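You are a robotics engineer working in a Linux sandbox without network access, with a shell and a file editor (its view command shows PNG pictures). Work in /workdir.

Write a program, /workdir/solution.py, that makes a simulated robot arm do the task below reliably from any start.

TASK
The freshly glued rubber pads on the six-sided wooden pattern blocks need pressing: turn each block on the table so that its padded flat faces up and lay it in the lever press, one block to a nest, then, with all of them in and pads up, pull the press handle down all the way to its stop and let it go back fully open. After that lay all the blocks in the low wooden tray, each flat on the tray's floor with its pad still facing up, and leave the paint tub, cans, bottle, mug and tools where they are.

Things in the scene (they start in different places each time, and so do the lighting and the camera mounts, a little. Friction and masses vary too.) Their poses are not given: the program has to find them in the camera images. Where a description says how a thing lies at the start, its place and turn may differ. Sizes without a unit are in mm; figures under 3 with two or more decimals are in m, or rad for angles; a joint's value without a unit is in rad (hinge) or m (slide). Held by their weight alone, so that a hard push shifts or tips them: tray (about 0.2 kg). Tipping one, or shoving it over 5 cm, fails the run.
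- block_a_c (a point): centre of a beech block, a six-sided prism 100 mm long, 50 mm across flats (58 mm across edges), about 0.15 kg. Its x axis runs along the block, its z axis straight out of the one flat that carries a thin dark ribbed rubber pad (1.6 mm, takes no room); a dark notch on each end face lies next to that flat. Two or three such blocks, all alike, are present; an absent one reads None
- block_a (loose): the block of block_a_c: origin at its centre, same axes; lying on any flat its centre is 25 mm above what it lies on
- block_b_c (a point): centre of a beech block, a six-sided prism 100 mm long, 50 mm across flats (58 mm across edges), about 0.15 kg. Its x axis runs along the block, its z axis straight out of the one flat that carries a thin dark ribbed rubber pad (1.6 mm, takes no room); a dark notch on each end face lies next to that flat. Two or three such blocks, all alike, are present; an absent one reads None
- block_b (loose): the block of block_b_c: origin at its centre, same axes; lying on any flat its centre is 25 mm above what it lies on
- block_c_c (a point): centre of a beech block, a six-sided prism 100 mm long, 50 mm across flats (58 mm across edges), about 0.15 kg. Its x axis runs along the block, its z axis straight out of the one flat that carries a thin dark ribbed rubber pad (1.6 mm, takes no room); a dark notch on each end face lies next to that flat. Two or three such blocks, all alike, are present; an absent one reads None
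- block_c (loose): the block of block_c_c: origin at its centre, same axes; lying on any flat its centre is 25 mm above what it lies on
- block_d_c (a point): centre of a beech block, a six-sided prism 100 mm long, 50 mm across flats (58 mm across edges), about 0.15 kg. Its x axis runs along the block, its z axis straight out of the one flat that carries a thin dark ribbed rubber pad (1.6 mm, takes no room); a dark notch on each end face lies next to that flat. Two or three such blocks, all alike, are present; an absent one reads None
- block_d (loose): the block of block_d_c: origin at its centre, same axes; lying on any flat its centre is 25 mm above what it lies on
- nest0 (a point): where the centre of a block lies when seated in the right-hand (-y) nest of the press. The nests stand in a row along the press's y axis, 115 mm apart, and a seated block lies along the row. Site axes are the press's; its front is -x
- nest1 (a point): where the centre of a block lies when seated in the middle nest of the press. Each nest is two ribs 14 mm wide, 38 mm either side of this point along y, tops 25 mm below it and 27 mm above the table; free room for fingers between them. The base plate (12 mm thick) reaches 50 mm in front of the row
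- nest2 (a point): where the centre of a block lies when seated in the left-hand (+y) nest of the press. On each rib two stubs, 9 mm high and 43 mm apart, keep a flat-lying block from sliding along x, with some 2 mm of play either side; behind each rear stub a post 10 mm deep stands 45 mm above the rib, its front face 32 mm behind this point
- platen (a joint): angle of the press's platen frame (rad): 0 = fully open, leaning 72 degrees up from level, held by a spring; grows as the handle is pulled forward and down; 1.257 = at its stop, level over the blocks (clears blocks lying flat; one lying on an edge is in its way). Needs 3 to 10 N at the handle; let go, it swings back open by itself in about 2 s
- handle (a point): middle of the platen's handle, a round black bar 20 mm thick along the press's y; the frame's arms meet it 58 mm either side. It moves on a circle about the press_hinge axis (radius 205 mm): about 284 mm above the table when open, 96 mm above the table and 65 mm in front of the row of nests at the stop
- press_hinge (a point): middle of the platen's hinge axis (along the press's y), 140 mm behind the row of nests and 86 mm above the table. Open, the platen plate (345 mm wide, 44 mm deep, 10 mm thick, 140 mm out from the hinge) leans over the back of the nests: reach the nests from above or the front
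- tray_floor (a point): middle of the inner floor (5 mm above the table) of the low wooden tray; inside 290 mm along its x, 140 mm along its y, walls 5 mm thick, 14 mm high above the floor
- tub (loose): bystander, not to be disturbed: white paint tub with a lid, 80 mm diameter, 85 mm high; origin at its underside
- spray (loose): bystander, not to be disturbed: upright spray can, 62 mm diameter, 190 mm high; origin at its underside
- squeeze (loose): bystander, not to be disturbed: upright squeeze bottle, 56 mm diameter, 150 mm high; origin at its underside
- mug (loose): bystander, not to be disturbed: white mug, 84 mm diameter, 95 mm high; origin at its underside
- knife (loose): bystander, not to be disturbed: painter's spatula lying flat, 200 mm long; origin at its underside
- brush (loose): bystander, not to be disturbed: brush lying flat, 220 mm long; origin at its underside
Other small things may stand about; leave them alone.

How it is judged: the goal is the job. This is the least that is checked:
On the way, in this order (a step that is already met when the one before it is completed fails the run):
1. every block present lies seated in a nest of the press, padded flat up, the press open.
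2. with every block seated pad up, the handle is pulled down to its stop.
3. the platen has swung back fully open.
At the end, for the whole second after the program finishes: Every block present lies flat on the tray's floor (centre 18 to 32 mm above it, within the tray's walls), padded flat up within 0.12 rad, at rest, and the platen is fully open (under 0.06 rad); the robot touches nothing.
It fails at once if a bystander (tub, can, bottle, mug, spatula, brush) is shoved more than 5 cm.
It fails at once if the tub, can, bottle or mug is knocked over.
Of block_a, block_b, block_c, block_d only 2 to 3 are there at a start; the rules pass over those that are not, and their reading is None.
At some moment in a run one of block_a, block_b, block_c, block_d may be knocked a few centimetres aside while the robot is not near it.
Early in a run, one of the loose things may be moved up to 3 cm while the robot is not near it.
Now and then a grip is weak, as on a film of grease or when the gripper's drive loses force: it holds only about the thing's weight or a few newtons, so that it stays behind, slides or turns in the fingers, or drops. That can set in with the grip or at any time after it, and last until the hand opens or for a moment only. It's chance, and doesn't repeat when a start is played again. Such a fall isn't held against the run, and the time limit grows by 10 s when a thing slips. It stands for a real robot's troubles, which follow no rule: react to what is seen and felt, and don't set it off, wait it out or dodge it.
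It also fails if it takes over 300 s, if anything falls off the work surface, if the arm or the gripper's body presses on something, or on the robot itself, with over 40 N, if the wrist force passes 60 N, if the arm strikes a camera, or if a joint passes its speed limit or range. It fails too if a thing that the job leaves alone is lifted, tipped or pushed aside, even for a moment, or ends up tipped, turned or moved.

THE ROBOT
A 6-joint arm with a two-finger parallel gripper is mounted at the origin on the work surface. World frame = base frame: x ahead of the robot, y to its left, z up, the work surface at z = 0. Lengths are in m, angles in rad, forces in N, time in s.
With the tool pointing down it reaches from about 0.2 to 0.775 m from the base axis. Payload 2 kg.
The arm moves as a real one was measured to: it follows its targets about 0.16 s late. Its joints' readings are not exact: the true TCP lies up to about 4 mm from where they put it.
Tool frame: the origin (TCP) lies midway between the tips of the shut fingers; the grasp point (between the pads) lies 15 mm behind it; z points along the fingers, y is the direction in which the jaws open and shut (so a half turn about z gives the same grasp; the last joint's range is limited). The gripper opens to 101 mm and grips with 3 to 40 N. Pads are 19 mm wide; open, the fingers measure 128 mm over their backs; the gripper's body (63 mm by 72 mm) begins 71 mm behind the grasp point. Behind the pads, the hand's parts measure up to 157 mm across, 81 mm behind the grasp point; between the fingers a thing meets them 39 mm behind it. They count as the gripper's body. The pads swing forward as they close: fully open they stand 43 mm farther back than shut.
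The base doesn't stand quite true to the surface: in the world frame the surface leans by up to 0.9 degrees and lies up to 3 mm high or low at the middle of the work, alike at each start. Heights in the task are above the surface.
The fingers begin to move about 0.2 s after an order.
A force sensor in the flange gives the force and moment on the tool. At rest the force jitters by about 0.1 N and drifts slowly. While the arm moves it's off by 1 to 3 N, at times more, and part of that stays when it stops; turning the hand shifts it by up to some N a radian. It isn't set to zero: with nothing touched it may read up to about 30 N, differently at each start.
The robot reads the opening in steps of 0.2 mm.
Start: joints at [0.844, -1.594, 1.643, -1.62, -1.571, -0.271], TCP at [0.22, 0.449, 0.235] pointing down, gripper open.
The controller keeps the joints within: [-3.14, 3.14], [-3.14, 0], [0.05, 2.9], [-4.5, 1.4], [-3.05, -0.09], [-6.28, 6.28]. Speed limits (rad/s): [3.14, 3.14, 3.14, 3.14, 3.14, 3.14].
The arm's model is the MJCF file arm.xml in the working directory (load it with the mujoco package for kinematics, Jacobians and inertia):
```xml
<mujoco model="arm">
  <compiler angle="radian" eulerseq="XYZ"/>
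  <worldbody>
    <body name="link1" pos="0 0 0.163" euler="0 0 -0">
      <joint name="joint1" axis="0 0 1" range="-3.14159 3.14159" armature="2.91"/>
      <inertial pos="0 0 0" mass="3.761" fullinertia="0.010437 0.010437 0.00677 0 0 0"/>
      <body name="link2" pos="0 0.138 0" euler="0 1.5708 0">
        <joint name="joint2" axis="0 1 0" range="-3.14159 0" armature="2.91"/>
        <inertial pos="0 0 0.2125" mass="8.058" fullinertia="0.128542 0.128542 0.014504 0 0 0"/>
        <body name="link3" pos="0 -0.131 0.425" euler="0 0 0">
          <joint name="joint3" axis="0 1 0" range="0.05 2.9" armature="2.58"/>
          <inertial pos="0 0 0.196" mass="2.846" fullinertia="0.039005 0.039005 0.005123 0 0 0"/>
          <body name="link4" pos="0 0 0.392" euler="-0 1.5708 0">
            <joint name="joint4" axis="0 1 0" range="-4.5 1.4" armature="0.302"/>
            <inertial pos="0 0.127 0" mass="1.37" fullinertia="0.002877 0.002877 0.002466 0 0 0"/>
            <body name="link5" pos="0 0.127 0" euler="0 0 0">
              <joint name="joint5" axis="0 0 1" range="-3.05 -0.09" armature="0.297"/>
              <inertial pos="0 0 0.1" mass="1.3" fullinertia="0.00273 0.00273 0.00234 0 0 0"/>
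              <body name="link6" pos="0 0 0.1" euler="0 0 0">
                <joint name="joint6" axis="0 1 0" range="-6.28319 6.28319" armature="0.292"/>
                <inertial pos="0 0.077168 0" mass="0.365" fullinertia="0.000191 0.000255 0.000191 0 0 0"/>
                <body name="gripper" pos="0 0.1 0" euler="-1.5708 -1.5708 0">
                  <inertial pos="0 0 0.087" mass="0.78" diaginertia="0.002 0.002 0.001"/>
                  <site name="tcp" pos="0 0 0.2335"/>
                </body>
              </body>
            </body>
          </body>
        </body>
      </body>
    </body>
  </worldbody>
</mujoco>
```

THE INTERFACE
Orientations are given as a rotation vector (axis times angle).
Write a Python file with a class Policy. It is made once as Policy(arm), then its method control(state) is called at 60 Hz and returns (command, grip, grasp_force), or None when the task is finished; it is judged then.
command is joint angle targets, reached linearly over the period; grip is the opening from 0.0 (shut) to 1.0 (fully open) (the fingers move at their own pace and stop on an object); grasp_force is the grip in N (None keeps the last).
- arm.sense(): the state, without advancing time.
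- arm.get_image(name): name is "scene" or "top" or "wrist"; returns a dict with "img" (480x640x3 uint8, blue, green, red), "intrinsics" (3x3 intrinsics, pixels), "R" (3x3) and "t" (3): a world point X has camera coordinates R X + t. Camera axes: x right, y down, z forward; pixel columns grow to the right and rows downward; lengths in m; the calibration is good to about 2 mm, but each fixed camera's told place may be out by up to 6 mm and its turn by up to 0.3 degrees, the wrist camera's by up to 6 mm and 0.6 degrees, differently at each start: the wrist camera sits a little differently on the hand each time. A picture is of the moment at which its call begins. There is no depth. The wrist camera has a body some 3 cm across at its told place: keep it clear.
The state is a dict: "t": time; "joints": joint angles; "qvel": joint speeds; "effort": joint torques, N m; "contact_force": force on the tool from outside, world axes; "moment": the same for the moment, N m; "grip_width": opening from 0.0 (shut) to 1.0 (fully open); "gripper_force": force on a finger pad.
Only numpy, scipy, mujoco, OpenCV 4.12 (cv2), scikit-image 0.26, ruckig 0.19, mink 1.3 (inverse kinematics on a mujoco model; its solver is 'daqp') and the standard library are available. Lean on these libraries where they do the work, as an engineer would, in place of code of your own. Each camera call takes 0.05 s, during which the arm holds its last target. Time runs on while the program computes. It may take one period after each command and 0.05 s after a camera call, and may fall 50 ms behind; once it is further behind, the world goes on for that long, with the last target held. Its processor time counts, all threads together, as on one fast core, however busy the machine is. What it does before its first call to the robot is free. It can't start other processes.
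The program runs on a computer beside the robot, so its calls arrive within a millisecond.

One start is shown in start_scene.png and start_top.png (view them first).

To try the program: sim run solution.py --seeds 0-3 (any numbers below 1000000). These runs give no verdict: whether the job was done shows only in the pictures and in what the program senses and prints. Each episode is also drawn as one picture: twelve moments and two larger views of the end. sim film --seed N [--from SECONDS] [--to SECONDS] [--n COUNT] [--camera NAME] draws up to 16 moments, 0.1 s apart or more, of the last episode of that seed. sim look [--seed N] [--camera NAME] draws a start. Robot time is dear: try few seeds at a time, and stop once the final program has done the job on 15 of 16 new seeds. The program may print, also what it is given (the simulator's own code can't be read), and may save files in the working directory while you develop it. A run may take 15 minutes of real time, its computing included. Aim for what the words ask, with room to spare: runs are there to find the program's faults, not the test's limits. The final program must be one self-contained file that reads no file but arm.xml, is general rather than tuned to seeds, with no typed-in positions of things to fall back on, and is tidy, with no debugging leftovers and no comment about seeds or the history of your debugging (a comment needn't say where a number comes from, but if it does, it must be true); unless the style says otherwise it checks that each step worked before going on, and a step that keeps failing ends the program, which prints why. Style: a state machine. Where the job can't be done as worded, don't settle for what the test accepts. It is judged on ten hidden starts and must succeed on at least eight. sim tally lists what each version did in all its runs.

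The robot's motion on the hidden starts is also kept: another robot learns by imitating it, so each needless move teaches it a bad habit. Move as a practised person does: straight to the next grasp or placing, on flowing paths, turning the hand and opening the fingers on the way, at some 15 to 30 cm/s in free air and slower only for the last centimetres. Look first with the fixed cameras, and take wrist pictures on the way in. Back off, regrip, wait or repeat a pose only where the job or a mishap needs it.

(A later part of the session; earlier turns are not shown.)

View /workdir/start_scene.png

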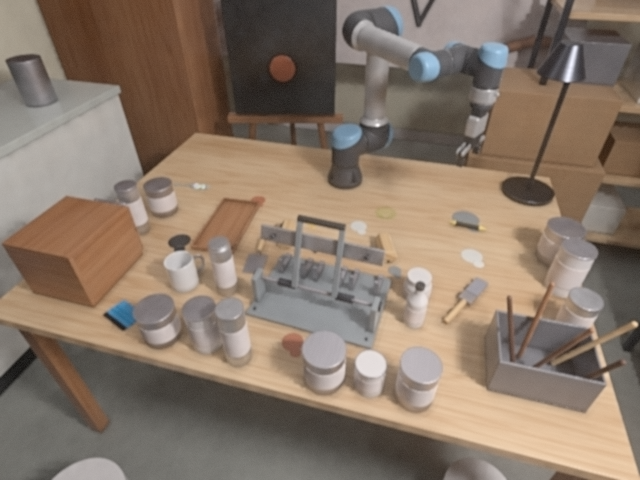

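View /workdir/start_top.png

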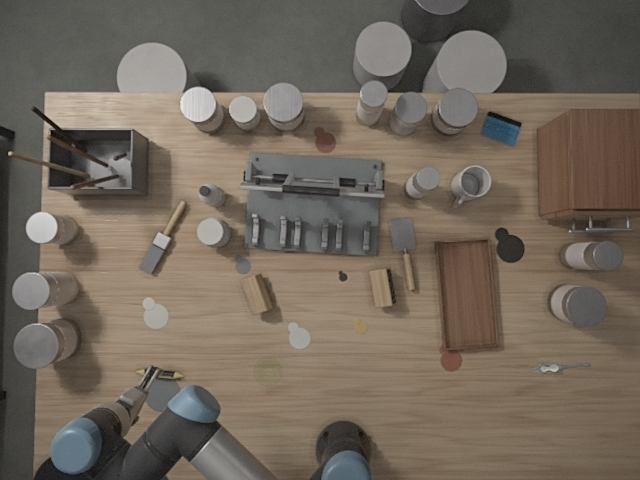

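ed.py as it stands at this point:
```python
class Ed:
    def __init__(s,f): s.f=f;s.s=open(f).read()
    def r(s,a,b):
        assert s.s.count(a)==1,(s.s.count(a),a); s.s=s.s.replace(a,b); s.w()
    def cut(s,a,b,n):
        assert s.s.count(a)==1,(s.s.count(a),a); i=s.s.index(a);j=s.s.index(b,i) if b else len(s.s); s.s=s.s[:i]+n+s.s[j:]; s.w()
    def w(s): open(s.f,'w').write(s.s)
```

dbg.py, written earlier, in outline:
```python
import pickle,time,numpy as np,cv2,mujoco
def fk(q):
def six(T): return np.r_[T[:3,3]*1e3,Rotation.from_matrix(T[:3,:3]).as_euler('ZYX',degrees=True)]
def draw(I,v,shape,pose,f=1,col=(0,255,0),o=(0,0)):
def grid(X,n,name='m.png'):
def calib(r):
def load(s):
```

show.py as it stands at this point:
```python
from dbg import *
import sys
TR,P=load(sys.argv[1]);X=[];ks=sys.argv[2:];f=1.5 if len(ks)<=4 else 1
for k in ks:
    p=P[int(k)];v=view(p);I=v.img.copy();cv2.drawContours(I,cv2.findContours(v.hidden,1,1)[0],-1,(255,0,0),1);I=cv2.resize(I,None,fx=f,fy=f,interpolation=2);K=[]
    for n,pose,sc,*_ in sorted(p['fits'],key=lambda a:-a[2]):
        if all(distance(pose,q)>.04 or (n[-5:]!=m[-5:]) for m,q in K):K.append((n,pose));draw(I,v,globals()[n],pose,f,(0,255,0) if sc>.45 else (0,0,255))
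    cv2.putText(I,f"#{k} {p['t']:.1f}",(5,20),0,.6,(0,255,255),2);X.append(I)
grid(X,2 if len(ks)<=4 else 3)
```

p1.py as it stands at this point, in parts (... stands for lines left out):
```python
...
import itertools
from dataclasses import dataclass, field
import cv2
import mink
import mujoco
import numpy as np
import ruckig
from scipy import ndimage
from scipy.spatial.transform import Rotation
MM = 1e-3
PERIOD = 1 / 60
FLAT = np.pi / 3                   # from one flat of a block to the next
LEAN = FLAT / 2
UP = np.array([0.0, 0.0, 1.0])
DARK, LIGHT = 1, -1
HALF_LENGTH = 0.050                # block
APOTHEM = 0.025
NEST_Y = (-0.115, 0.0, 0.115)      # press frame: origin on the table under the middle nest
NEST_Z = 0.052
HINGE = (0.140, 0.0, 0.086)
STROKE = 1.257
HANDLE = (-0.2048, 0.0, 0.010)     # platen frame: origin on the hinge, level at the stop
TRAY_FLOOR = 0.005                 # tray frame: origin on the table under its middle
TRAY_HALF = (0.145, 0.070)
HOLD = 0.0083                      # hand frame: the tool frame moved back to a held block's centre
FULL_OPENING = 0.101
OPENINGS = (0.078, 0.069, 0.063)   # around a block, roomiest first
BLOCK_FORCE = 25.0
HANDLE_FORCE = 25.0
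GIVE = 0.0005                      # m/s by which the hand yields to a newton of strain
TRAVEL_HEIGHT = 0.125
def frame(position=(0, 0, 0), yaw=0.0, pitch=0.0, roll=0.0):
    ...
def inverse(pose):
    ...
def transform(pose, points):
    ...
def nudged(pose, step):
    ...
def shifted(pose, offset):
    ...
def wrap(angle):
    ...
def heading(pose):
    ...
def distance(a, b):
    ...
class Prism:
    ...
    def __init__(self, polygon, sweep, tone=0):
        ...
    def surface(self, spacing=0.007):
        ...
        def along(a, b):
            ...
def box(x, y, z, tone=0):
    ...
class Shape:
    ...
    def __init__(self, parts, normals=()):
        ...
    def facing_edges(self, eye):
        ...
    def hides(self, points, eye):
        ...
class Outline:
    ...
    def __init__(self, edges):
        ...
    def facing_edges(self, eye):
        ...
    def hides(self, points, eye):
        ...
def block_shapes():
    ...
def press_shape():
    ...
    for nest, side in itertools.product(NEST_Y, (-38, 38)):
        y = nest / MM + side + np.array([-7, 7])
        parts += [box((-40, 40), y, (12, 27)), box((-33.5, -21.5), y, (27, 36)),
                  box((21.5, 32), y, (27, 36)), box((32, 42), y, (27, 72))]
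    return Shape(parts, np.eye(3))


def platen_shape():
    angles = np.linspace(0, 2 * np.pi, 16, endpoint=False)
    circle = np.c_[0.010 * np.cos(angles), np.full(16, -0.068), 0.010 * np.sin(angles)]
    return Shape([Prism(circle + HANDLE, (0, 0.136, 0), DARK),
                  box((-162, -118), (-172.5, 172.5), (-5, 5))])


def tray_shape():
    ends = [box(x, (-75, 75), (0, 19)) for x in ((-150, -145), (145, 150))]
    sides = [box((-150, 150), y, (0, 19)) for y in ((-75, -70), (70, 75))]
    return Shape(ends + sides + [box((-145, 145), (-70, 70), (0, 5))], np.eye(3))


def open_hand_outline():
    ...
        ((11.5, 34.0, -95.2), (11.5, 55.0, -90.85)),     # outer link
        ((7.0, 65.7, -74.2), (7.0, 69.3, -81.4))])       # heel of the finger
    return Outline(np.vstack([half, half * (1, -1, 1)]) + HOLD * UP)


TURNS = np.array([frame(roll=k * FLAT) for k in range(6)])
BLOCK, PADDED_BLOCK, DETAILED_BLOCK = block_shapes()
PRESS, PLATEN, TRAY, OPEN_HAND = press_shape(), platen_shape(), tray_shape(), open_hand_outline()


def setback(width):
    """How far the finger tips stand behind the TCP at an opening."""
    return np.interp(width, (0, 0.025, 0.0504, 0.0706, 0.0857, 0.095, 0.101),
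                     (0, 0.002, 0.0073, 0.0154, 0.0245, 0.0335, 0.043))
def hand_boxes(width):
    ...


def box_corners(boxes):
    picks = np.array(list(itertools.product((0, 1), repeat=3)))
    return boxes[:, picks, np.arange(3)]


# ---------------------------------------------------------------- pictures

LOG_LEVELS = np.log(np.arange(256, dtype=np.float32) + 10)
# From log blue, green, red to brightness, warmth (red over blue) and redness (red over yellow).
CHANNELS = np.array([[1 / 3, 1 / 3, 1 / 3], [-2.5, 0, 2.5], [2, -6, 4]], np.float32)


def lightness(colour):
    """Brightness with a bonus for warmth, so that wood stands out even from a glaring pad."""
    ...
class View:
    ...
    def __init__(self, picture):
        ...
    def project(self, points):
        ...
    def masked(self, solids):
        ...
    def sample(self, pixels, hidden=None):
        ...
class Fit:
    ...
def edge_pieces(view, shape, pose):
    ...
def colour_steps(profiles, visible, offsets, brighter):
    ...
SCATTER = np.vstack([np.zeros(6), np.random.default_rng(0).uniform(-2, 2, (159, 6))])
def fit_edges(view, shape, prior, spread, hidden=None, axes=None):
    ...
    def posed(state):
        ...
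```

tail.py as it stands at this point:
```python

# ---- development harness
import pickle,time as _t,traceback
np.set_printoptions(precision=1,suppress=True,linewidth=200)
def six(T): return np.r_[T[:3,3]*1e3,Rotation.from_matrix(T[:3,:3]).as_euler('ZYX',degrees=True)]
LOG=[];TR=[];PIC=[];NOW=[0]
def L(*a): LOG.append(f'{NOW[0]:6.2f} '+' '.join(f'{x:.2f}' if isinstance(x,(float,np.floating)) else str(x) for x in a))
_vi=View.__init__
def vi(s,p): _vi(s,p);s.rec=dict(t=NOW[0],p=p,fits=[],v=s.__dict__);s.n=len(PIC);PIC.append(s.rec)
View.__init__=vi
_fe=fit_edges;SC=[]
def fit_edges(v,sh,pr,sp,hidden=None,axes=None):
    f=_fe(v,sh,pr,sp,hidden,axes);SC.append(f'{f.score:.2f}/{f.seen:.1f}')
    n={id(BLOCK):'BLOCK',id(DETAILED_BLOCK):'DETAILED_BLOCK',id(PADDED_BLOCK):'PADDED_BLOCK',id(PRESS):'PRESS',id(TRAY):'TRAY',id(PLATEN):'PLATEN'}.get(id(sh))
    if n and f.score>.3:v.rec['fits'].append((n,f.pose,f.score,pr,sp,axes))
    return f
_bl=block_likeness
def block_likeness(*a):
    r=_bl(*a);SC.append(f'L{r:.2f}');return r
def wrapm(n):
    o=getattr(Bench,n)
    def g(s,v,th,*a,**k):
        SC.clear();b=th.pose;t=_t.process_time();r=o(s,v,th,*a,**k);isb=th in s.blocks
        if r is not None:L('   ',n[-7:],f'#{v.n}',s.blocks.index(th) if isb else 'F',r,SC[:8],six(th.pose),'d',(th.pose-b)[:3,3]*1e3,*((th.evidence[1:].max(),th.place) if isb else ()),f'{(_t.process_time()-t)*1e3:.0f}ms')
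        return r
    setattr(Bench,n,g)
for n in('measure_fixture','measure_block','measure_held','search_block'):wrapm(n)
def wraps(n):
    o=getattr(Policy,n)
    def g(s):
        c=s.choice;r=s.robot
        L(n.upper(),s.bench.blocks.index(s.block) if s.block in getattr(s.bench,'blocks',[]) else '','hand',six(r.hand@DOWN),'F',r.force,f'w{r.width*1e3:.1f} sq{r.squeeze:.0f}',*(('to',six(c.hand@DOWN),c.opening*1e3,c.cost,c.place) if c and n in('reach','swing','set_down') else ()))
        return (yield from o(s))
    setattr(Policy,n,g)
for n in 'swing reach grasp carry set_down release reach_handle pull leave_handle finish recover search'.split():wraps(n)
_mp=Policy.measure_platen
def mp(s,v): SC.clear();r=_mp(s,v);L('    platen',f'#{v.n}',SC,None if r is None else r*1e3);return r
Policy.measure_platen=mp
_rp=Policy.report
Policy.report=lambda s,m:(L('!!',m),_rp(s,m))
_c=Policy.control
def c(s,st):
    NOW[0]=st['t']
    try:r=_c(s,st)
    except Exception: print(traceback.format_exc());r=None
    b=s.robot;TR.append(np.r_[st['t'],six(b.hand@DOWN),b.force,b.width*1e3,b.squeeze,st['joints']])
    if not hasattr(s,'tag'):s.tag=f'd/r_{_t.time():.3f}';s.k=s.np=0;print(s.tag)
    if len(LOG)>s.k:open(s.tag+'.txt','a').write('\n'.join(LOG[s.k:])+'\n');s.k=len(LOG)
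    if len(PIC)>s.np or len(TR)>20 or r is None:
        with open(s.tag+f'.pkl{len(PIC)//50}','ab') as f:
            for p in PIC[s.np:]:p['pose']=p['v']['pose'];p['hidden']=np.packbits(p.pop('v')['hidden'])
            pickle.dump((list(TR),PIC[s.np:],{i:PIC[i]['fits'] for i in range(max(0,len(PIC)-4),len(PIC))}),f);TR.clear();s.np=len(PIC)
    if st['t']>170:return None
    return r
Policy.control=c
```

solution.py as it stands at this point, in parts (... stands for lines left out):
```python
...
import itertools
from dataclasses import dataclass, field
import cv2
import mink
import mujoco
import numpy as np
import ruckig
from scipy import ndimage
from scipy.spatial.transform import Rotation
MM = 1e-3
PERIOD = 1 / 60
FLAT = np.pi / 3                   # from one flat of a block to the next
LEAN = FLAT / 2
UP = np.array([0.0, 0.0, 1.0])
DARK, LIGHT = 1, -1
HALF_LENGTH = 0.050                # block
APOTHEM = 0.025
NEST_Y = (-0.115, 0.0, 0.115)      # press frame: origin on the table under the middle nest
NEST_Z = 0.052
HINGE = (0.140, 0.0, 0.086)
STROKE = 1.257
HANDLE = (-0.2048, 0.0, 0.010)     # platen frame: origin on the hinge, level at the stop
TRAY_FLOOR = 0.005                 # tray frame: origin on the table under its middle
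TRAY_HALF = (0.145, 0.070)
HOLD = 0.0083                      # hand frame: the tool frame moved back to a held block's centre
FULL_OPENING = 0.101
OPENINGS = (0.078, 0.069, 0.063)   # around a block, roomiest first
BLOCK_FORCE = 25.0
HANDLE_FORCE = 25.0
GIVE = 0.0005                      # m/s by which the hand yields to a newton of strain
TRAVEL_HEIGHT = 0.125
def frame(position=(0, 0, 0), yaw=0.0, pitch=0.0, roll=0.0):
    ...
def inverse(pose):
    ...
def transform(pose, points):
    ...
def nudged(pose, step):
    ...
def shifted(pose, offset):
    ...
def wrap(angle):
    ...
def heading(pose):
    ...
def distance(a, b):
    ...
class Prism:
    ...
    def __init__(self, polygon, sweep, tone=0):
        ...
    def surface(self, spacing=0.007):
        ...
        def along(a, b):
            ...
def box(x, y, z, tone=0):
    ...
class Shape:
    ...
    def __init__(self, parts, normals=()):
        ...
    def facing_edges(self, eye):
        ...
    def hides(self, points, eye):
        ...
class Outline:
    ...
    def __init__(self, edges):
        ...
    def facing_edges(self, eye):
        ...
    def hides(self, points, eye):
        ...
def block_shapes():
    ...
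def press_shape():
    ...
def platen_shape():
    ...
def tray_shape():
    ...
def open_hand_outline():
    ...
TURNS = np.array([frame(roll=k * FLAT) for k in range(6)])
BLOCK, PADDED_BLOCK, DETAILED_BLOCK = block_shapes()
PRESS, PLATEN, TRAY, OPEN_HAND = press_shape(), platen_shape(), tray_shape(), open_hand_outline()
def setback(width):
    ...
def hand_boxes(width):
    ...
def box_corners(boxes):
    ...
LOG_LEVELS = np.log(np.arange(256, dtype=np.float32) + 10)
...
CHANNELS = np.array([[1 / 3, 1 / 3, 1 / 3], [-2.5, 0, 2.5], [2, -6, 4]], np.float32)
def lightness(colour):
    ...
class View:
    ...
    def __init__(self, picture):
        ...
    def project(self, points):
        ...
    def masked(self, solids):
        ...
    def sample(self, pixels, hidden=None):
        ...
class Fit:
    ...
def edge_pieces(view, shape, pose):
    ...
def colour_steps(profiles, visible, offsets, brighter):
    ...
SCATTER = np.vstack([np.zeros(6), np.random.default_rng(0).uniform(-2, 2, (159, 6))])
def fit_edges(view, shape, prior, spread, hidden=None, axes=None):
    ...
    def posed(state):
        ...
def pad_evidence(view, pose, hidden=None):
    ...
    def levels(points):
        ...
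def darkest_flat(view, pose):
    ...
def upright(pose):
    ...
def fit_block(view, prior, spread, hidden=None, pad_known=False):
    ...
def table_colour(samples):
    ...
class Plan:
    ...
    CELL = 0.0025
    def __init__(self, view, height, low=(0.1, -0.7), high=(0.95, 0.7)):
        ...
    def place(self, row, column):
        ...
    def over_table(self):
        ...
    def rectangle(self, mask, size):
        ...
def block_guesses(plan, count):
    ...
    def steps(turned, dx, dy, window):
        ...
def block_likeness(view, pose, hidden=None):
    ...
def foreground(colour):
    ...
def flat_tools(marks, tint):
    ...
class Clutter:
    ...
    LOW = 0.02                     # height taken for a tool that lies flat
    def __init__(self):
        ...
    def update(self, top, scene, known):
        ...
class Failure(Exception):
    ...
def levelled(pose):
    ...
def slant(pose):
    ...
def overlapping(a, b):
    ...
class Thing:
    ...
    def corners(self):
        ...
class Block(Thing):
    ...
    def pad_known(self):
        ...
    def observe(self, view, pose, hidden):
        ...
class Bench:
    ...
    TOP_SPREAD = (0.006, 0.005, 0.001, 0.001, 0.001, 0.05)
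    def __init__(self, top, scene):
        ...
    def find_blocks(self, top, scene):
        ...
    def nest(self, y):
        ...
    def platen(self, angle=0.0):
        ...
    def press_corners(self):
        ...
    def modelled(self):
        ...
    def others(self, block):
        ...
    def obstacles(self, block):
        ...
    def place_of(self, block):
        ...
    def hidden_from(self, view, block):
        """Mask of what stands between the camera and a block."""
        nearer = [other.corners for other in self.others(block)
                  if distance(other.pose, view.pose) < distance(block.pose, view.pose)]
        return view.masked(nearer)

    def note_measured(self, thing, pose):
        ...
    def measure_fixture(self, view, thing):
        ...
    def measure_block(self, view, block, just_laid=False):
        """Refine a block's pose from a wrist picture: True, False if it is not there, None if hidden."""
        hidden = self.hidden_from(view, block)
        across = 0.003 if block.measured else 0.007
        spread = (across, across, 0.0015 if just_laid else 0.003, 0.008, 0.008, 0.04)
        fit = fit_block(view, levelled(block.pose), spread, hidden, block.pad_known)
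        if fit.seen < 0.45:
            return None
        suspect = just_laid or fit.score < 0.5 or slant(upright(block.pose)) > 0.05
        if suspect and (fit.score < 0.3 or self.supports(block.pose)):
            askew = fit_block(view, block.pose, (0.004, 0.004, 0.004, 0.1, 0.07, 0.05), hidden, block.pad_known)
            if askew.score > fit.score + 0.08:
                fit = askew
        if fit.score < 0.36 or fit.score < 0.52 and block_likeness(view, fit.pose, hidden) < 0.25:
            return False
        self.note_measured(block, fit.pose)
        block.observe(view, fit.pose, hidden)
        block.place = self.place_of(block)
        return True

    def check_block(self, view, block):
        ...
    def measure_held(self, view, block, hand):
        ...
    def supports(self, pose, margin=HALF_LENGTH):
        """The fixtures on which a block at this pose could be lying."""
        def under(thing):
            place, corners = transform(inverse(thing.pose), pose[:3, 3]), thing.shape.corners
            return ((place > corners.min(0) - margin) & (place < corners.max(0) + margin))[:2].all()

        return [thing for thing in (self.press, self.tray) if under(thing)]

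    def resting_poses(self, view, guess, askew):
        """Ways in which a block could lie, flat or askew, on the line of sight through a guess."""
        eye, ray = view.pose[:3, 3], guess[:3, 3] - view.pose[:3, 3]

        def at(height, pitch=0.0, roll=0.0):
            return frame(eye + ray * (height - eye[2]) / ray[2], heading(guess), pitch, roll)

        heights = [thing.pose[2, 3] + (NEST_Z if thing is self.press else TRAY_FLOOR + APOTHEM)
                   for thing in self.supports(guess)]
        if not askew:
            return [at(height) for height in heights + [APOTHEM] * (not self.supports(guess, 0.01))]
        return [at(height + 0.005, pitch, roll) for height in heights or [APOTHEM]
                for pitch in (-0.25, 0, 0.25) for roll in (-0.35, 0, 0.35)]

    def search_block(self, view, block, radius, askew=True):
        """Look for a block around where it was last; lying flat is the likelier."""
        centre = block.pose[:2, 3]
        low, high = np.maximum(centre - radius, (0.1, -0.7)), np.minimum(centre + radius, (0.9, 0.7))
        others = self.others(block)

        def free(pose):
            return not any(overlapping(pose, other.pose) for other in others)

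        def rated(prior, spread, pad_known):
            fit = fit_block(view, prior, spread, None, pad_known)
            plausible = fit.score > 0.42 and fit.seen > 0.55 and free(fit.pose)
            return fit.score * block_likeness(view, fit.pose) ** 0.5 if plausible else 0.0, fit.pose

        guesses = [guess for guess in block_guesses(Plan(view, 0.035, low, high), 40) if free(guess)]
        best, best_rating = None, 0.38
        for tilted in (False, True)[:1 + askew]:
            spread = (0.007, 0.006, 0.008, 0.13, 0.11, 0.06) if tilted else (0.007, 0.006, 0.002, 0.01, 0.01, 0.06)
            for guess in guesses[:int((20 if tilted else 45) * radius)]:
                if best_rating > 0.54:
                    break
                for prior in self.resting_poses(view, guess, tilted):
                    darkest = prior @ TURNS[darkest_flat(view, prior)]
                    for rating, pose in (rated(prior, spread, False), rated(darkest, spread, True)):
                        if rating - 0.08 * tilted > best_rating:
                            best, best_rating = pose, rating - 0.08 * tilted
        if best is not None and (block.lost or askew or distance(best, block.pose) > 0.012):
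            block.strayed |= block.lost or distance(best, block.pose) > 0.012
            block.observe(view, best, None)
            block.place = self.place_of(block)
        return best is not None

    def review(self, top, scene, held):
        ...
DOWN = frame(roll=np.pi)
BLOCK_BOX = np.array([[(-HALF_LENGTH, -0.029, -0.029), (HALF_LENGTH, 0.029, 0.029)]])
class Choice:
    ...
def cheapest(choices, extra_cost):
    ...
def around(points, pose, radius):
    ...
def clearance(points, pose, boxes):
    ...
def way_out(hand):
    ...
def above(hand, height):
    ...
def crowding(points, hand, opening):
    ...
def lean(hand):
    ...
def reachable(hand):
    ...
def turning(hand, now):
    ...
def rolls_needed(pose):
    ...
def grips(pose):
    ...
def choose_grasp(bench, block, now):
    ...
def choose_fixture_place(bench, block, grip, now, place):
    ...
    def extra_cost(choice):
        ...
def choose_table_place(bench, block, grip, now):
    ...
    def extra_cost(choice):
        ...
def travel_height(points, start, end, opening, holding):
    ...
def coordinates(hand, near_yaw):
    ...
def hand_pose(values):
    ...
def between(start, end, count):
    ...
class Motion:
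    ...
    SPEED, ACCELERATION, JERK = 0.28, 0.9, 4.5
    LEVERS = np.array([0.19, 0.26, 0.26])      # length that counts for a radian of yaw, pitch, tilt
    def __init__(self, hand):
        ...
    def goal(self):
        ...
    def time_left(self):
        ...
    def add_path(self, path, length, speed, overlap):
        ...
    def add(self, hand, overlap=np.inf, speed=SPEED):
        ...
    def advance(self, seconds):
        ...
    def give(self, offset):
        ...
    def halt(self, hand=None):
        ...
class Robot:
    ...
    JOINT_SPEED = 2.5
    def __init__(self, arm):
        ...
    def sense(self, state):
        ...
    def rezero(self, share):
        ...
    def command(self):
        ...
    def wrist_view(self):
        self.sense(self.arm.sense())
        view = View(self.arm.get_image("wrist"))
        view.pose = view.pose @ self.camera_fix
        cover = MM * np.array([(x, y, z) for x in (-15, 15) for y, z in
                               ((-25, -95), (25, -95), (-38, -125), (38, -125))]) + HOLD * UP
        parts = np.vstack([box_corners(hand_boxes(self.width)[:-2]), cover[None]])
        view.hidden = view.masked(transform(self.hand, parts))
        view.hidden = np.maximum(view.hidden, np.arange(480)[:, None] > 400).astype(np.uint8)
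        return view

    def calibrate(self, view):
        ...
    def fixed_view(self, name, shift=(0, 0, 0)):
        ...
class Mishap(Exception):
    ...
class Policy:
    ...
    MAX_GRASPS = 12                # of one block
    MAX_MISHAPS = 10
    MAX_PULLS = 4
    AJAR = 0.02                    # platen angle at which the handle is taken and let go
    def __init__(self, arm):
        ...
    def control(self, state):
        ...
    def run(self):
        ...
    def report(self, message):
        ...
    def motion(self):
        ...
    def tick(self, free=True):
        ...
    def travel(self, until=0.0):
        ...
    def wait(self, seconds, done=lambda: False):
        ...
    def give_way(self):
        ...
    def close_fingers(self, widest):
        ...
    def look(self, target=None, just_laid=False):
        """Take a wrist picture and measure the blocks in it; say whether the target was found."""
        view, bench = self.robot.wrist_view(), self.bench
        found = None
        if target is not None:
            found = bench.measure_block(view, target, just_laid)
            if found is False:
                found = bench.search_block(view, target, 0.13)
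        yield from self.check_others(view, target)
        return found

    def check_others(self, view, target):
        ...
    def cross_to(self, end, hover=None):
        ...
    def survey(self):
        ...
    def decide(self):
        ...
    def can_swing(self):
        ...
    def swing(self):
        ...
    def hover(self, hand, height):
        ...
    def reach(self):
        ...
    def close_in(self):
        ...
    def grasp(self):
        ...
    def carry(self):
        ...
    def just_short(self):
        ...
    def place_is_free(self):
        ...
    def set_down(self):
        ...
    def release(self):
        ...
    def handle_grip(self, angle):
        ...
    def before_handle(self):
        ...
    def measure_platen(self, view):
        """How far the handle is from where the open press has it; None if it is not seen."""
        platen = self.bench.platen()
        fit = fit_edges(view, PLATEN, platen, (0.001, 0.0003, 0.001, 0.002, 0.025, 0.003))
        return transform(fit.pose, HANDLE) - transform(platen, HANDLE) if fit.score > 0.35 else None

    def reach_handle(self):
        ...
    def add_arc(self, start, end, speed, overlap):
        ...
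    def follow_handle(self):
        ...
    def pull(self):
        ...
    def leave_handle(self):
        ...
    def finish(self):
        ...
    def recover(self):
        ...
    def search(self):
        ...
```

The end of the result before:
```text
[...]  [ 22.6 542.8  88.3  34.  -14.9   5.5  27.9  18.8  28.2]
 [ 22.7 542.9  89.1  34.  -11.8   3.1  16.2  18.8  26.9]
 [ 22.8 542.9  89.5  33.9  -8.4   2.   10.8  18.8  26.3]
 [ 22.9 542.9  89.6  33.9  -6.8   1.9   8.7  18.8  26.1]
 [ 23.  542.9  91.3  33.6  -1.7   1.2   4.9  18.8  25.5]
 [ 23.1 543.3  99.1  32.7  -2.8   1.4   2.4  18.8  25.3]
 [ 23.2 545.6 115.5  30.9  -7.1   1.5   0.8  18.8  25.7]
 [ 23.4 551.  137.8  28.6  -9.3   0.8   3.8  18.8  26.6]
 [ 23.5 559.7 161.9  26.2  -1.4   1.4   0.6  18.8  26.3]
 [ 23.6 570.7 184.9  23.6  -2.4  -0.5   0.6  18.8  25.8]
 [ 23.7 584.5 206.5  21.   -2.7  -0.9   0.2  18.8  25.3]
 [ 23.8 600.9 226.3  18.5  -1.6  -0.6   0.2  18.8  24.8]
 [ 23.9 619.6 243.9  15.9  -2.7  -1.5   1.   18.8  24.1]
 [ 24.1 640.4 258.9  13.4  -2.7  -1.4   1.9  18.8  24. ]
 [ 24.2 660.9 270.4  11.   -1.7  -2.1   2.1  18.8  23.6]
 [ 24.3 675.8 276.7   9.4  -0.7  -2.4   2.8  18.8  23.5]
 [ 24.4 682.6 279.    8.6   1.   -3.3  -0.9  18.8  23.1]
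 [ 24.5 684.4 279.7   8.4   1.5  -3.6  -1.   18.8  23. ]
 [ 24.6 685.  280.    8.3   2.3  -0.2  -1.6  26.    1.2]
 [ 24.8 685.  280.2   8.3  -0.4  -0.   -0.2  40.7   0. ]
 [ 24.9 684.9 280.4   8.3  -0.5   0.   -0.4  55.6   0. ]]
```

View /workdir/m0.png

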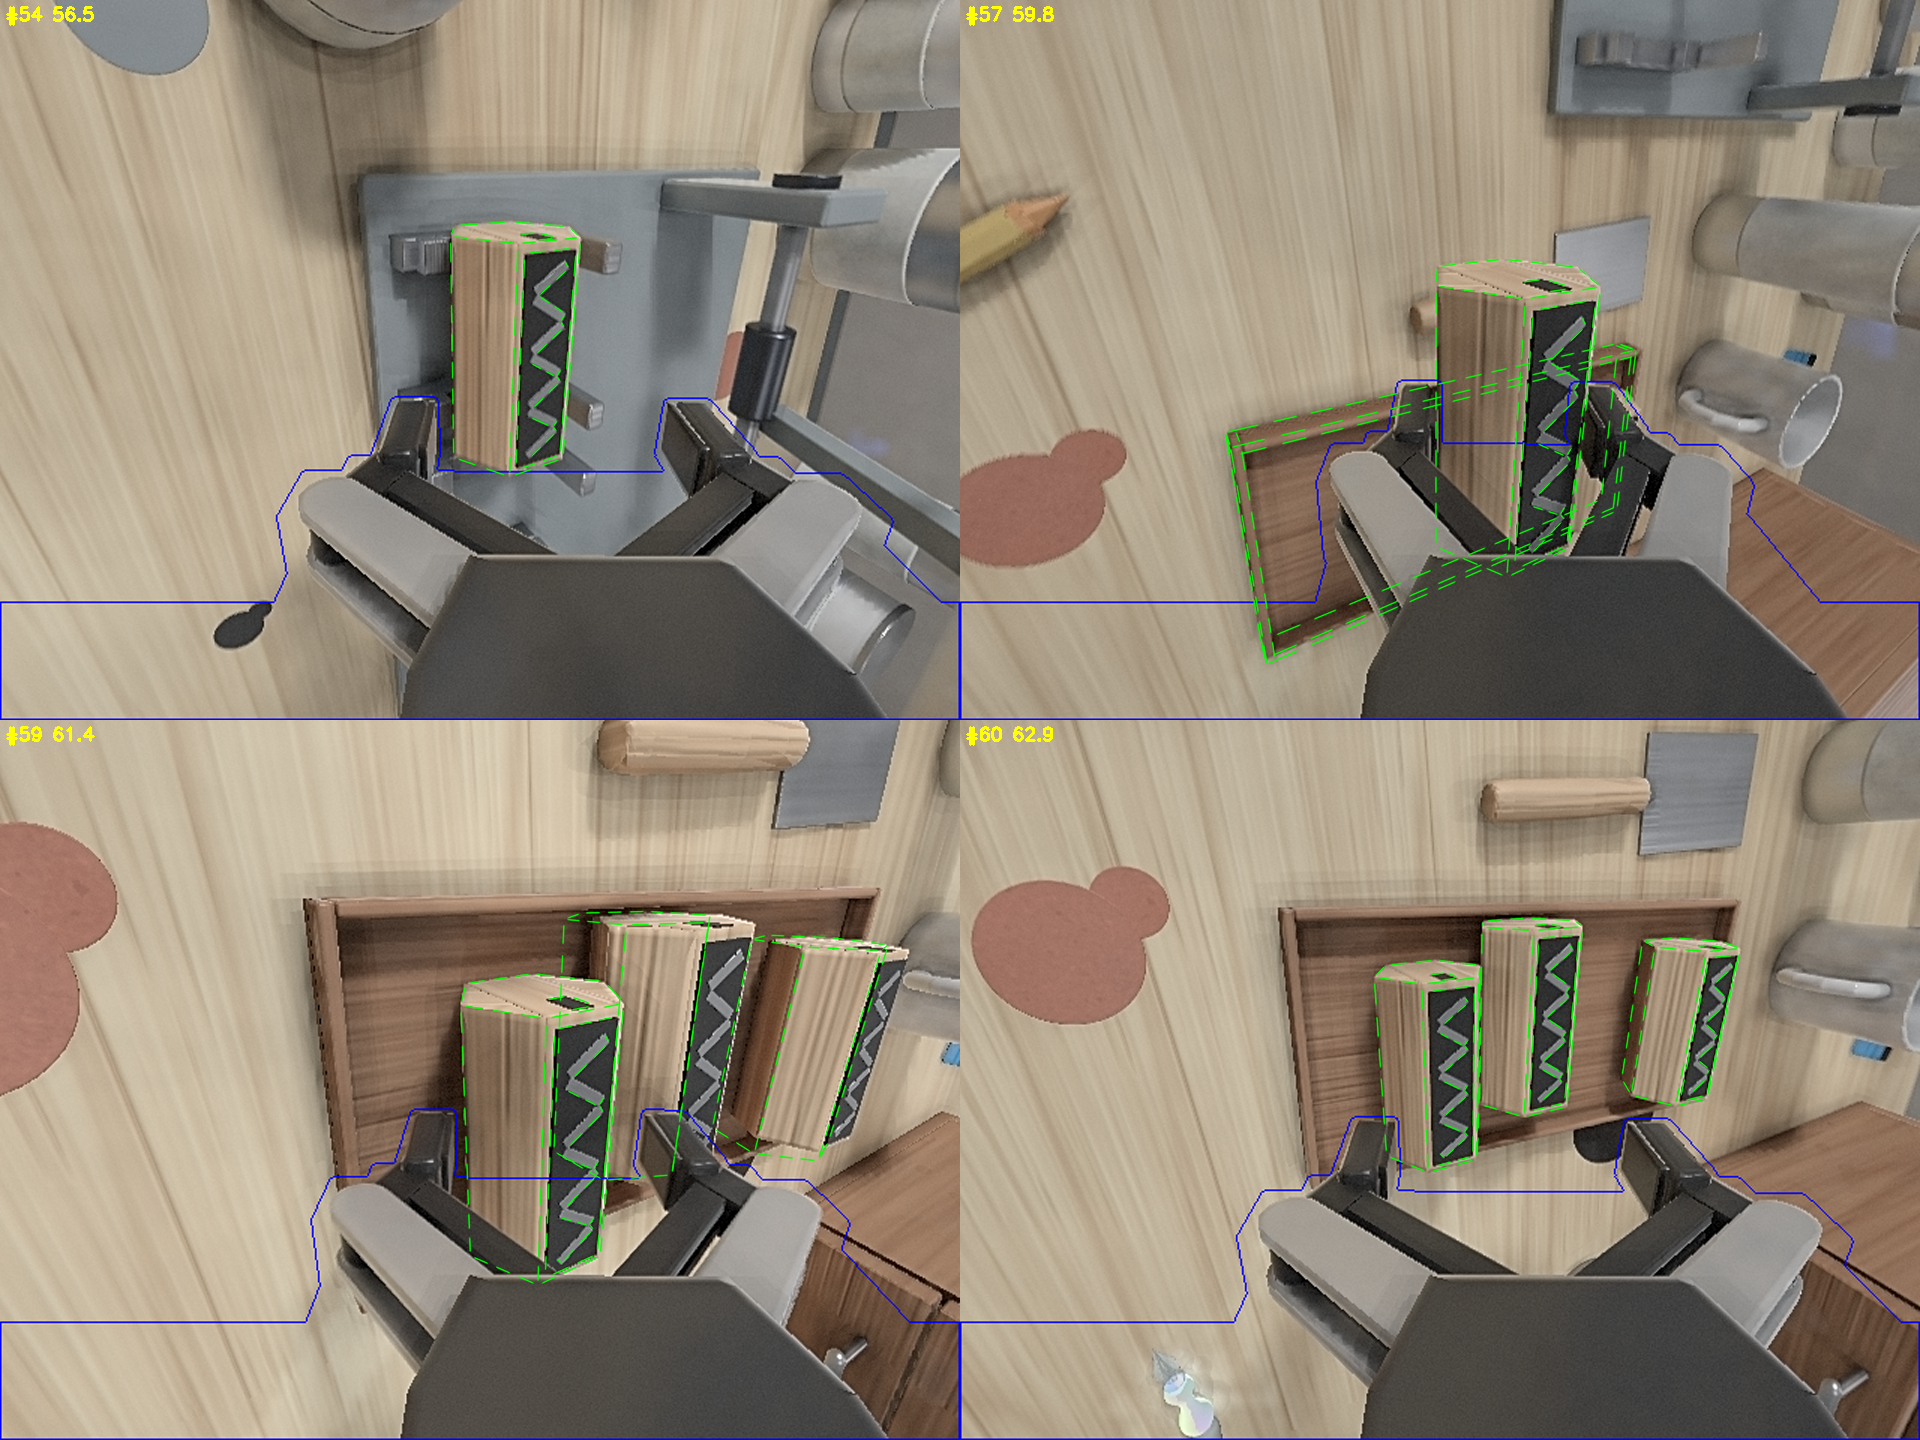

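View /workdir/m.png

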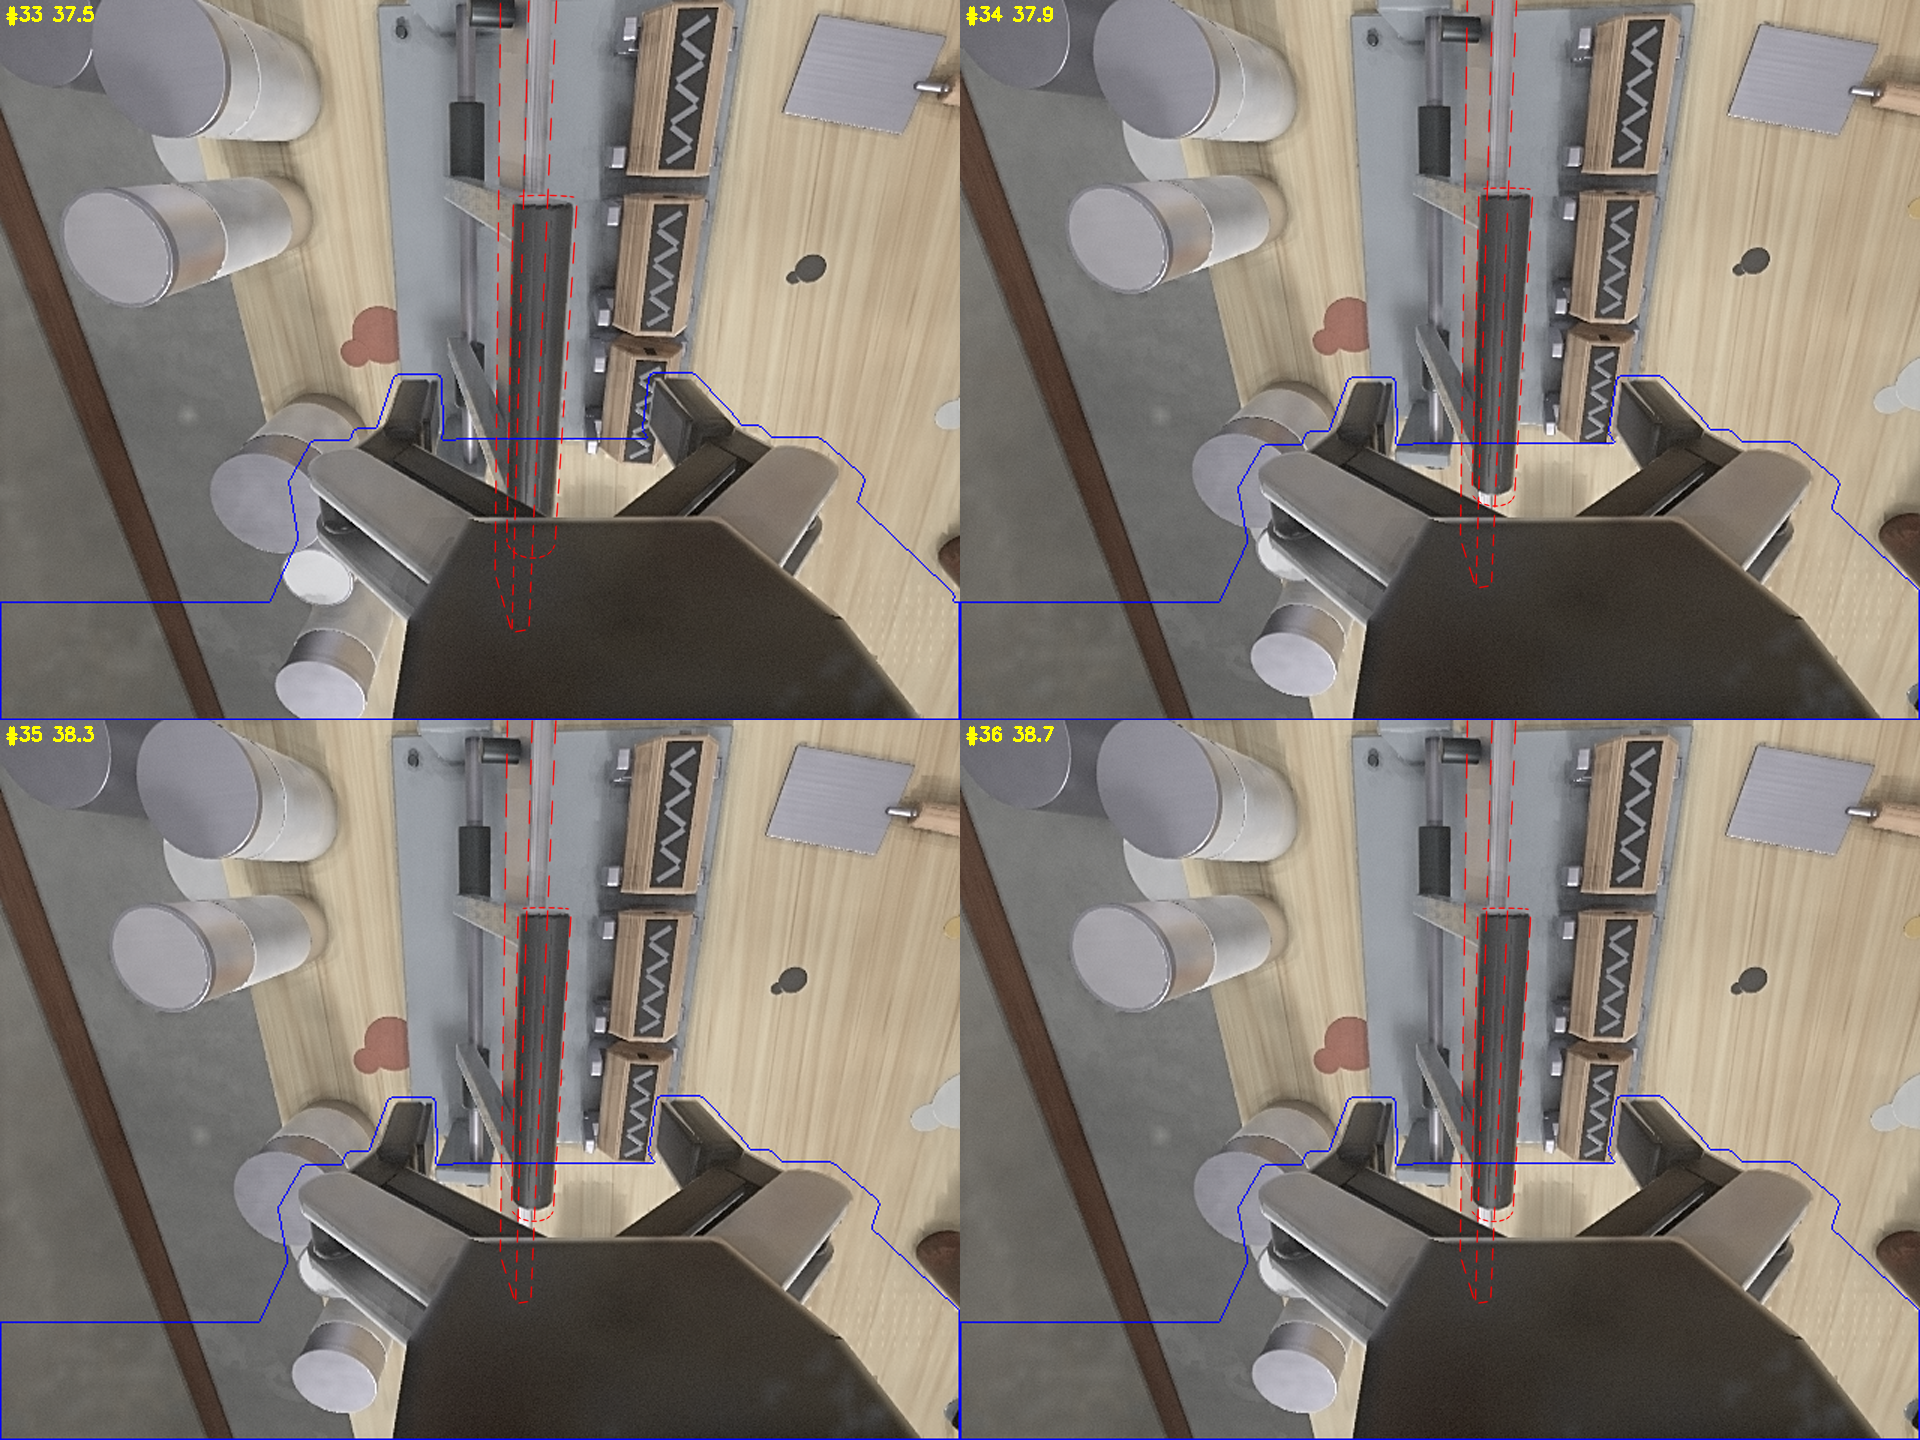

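```bash
cd /workdir; python3 - <<'E'
from ed import Ed
e=Ed('p1.py')
e.cut("def platen_shape","def tray_shape",'''def platen_shapes():
    """The platen with its handle, and the handle alone."""
    angles = np.linspace(0, 2 * np.pi, 16, endpoint=False)
    circle = np.c_[0.010 * np.cos(angles), np.full(16, -0.064), 0.010 * np.sin(angles)]
    bar = Prism(circle + HANDLE, (0, 0.128, 0), DARK)
    return Shape([bar, box((-162, -118), (-172.5, 172.5), (-5, 5))]), Shape([bar])


''')
e.r("PRESS, PLATEN, TRAY, OPEN_HAND = press_shape(), platen_shape(), tray_shape(),","PLATEN, HANDLE_BAR = platen_shapes()\nPRESS, TRAY, OPEN_HAND = press_shape(), tray_shape(),")
e.r("\n\n# ---------------------------------------------------------------- pictures",'''

def hand_solids(width):
    """Corners, in the hand frame, of convex solids that cover the hand in the wrist camera's picture."""
    parts = box_corners(hand_boxes(width)[:6])
    pivots = box_corners(MM * np.array([[(-8, -8, -98), (8, 8, -86)]]))[0] + HOLD * UP
    cover = MM * np.array([(x, side * y, z) for x in (-15, 15) for side in (-1, 1)
                           for y, z in ((25, -95), (38, -125))]) + HOLD * UP
    links = [np.vstack([heel, knuckle, pivots]) for heel, knuckle in (parts[1:3], parts[4:6])]
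    return [parts[0], parts[3], cover] + links


# ---------------------------------------------------------------- pictures''')
e=Ed('p3.py')
e.cut("        cover = MM","        return view\n\n    def calibrate",'''        view.hidden[400:] = 1
        view.hidden = view.masked(transform(self.hand, solid) for solid in hand_solids(self.width))
''')
e.r("fit_edges(view, PLATEN, platen, (0.001, 0.0003, 0.001, 0.002, 0.025, 0.003))","fit_edges(view, HANDLE_BAR, platen, (0.001, 0.001, 0.001, 0.005, 0.025, 0.005))")
e.r("if fit.score > 0.35 else None","if fit.score > 0.25 else None")
e.r("hidden) < 0.25:\n            return False","hidden) < 0.25:\n            return False if fit.seen > 0.7 else None")
e.r("""            fit = fit_block(view, prior, spread, None, pad_known)
            plausible = fit.score > 0.42 and fit.seen > 0.55 and free(fit.pose)
            return fit.score * block_likeness(view, fit.pose) ** 0.5 if""","""            fit = fit_block(view, prior, spread, hidden, pad_known)
            sunk = transform(fit.pose, BLOCK.corners)[:, 2].min() < self.floor(fit.pose) - 0.005
            plausible = fit.score > 0.42 and fit.seen > 0.55 and free(fit.pose) and not sunk
            return fit.score * block_likeness(view, fit.pose, hidden) ** 0.5 if""")
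e.r("        others = self.others(block)\n","        others, hidden = self.others(block), self.hidden_from(view, block)\n")
e.r("block.observe(view, best, None)","block.observe(view, best, hidden)")
e.r("    def resting_poses",'''    def floor(self, pose):
        """The least height that the surface under a pose can have."""
        return max([thing.pose[2, 3] + TRAY_FLOOR for thing in self.supports(pose, -0.03)] + [-0.005])

    def resting_poses''')
e.r("if found is False:\n                found =","if found is False or found is None and just_laid:\n                found =")
e=Ed('tail.py');e.r("id(PLATEN):'PLATEN'","id(HANDLE_BAR):'HANDLE_BAR'")
E
python3 - <<'E'
from dbg import *
np.set_printoptions(precision=1)
for s in (2,3,4,5,6):
    TR,P=load(s)
    for p in P:
        for f in p['fits']:
            if f[0]=='PLATEN':g=fit_edges(view(p),HANDLE_BAR,f[3],(0.001, 0.001, 0.001, 0.005, 0.025, 0.005));print(s,round(g.score,2),(transform(g.pose,HANDLE)-transform(f[3],HANDLE))*1e3,end=';')
    print()
    m=(TR[1:,11]>31)&(TR[:-1,11]<=31)
    for i in np.where(m)[0][:3]:print(s,TR[i,0],TR[i-40:i+6:2,11])
TR,P=load(2);print([(f[0],six(f[1])[:3],round(f[2],2)) for f in P[55]['fits']])
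TR,P=load(5);print(TR[(TR[:,0]>43)&(TR[:,0]<45.2)][::3,11])
E
python3 show.py 2 55 56
```

View /workdir/m.png

```text
2 0.53 [ 3.8 -0.3  0.1];2 0.43 [ 2.5 -0.5  0.7];2 0.48 [ 2.5 -1.2  0.7];
2 50.9333 [ 0.  26.4 26.3 26.3 26.2 26.2 26.1 26.  26.  25.9 25.9 25.9 25.9 25.9 25.9 25.9 25.9 25.7 18.5 14.1 12.7 33.9 33.9]
2 57.7167 [ 0.   0.   0.   0.   0.   0.   0.   0.   0.   0.  25.3 25.5 25.6 25.6 25.6 25.4 10.4  8.1  7.4  7.2  7.  35.5 35.5]
3 0.64 [ 3.3 -1.  -0.3];3 0.44 [ 4.  -0.6  1. ];
4 0.58 [ 1.4 -0.5 -0.4];4 0.43 [ 1.6 -1.4 -1. ];4 0.47 [ 2.  -1.7 -0.9];4 0.48 [ 2.  -1.7 -0.9];4 0.48 [ 2.  -1.7 -0.9];4 0.48 [ 2.  -1.7 -0.9];4 0.48 [ 2.  -1.7 -0.9];4 0.48 [ 2.  -1.7 -0.9];4 0.48 [ 2.  -1.7 -0.9];
4 22.5167 [ 0.   0.   0.   0.   3.9 24.6 24.7 24.6 24.5 24.5 24.4 24.4 24.5 24.8 25.1 25.1 25.1 25.5 18.4 14.6 13.2 33.7 33.7]
5 0.45 [ 0.9 -1.8 -1. ];5 0.35 [ 1.1 -1.7 -0.8];5 0.5 [ 1.8 -2.   0.3];
6 0.79 [ 3.2 -0.9  1. ];6 0.39 [-9.  -1.2 -1.8];6 0.45 [ 5.7 -0.9  1.6];
6 42.95 [ 0.   0.   0.   0.   0.   0.   0.   0.   0.   0.   0.   0.   0.   0.   0.   0.   0.   0.   0.   0.   0.  37.9 38. ]
[('PADDED_BLOCK', array([ 568.3, -388.2,   26. ]), np.float64(0.72)), ('PADDED_BLOCK', array([ 472.8, -384.8,   25.2]), np.float64(0.7)), ('TRAY', array([ 476.5, -379.3,  -10.4]), np.float64(0.52))]
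[15.2 15.2 15.2 15.2 15.2 15.2 15.2 15.2 15.2 15.2 15.2 15.2 15.2 15.2 15.2 15.2 15.2 15.2 15.2 15.2 15.2 15.2 15.2 15.2 15.2 15.2 15.2 15.2 15.2 15.2 15.2 15.2 15.2 15.2 15.2
 15.2 15.2 15.2 15.2 14.4 14.9 15.5]
```

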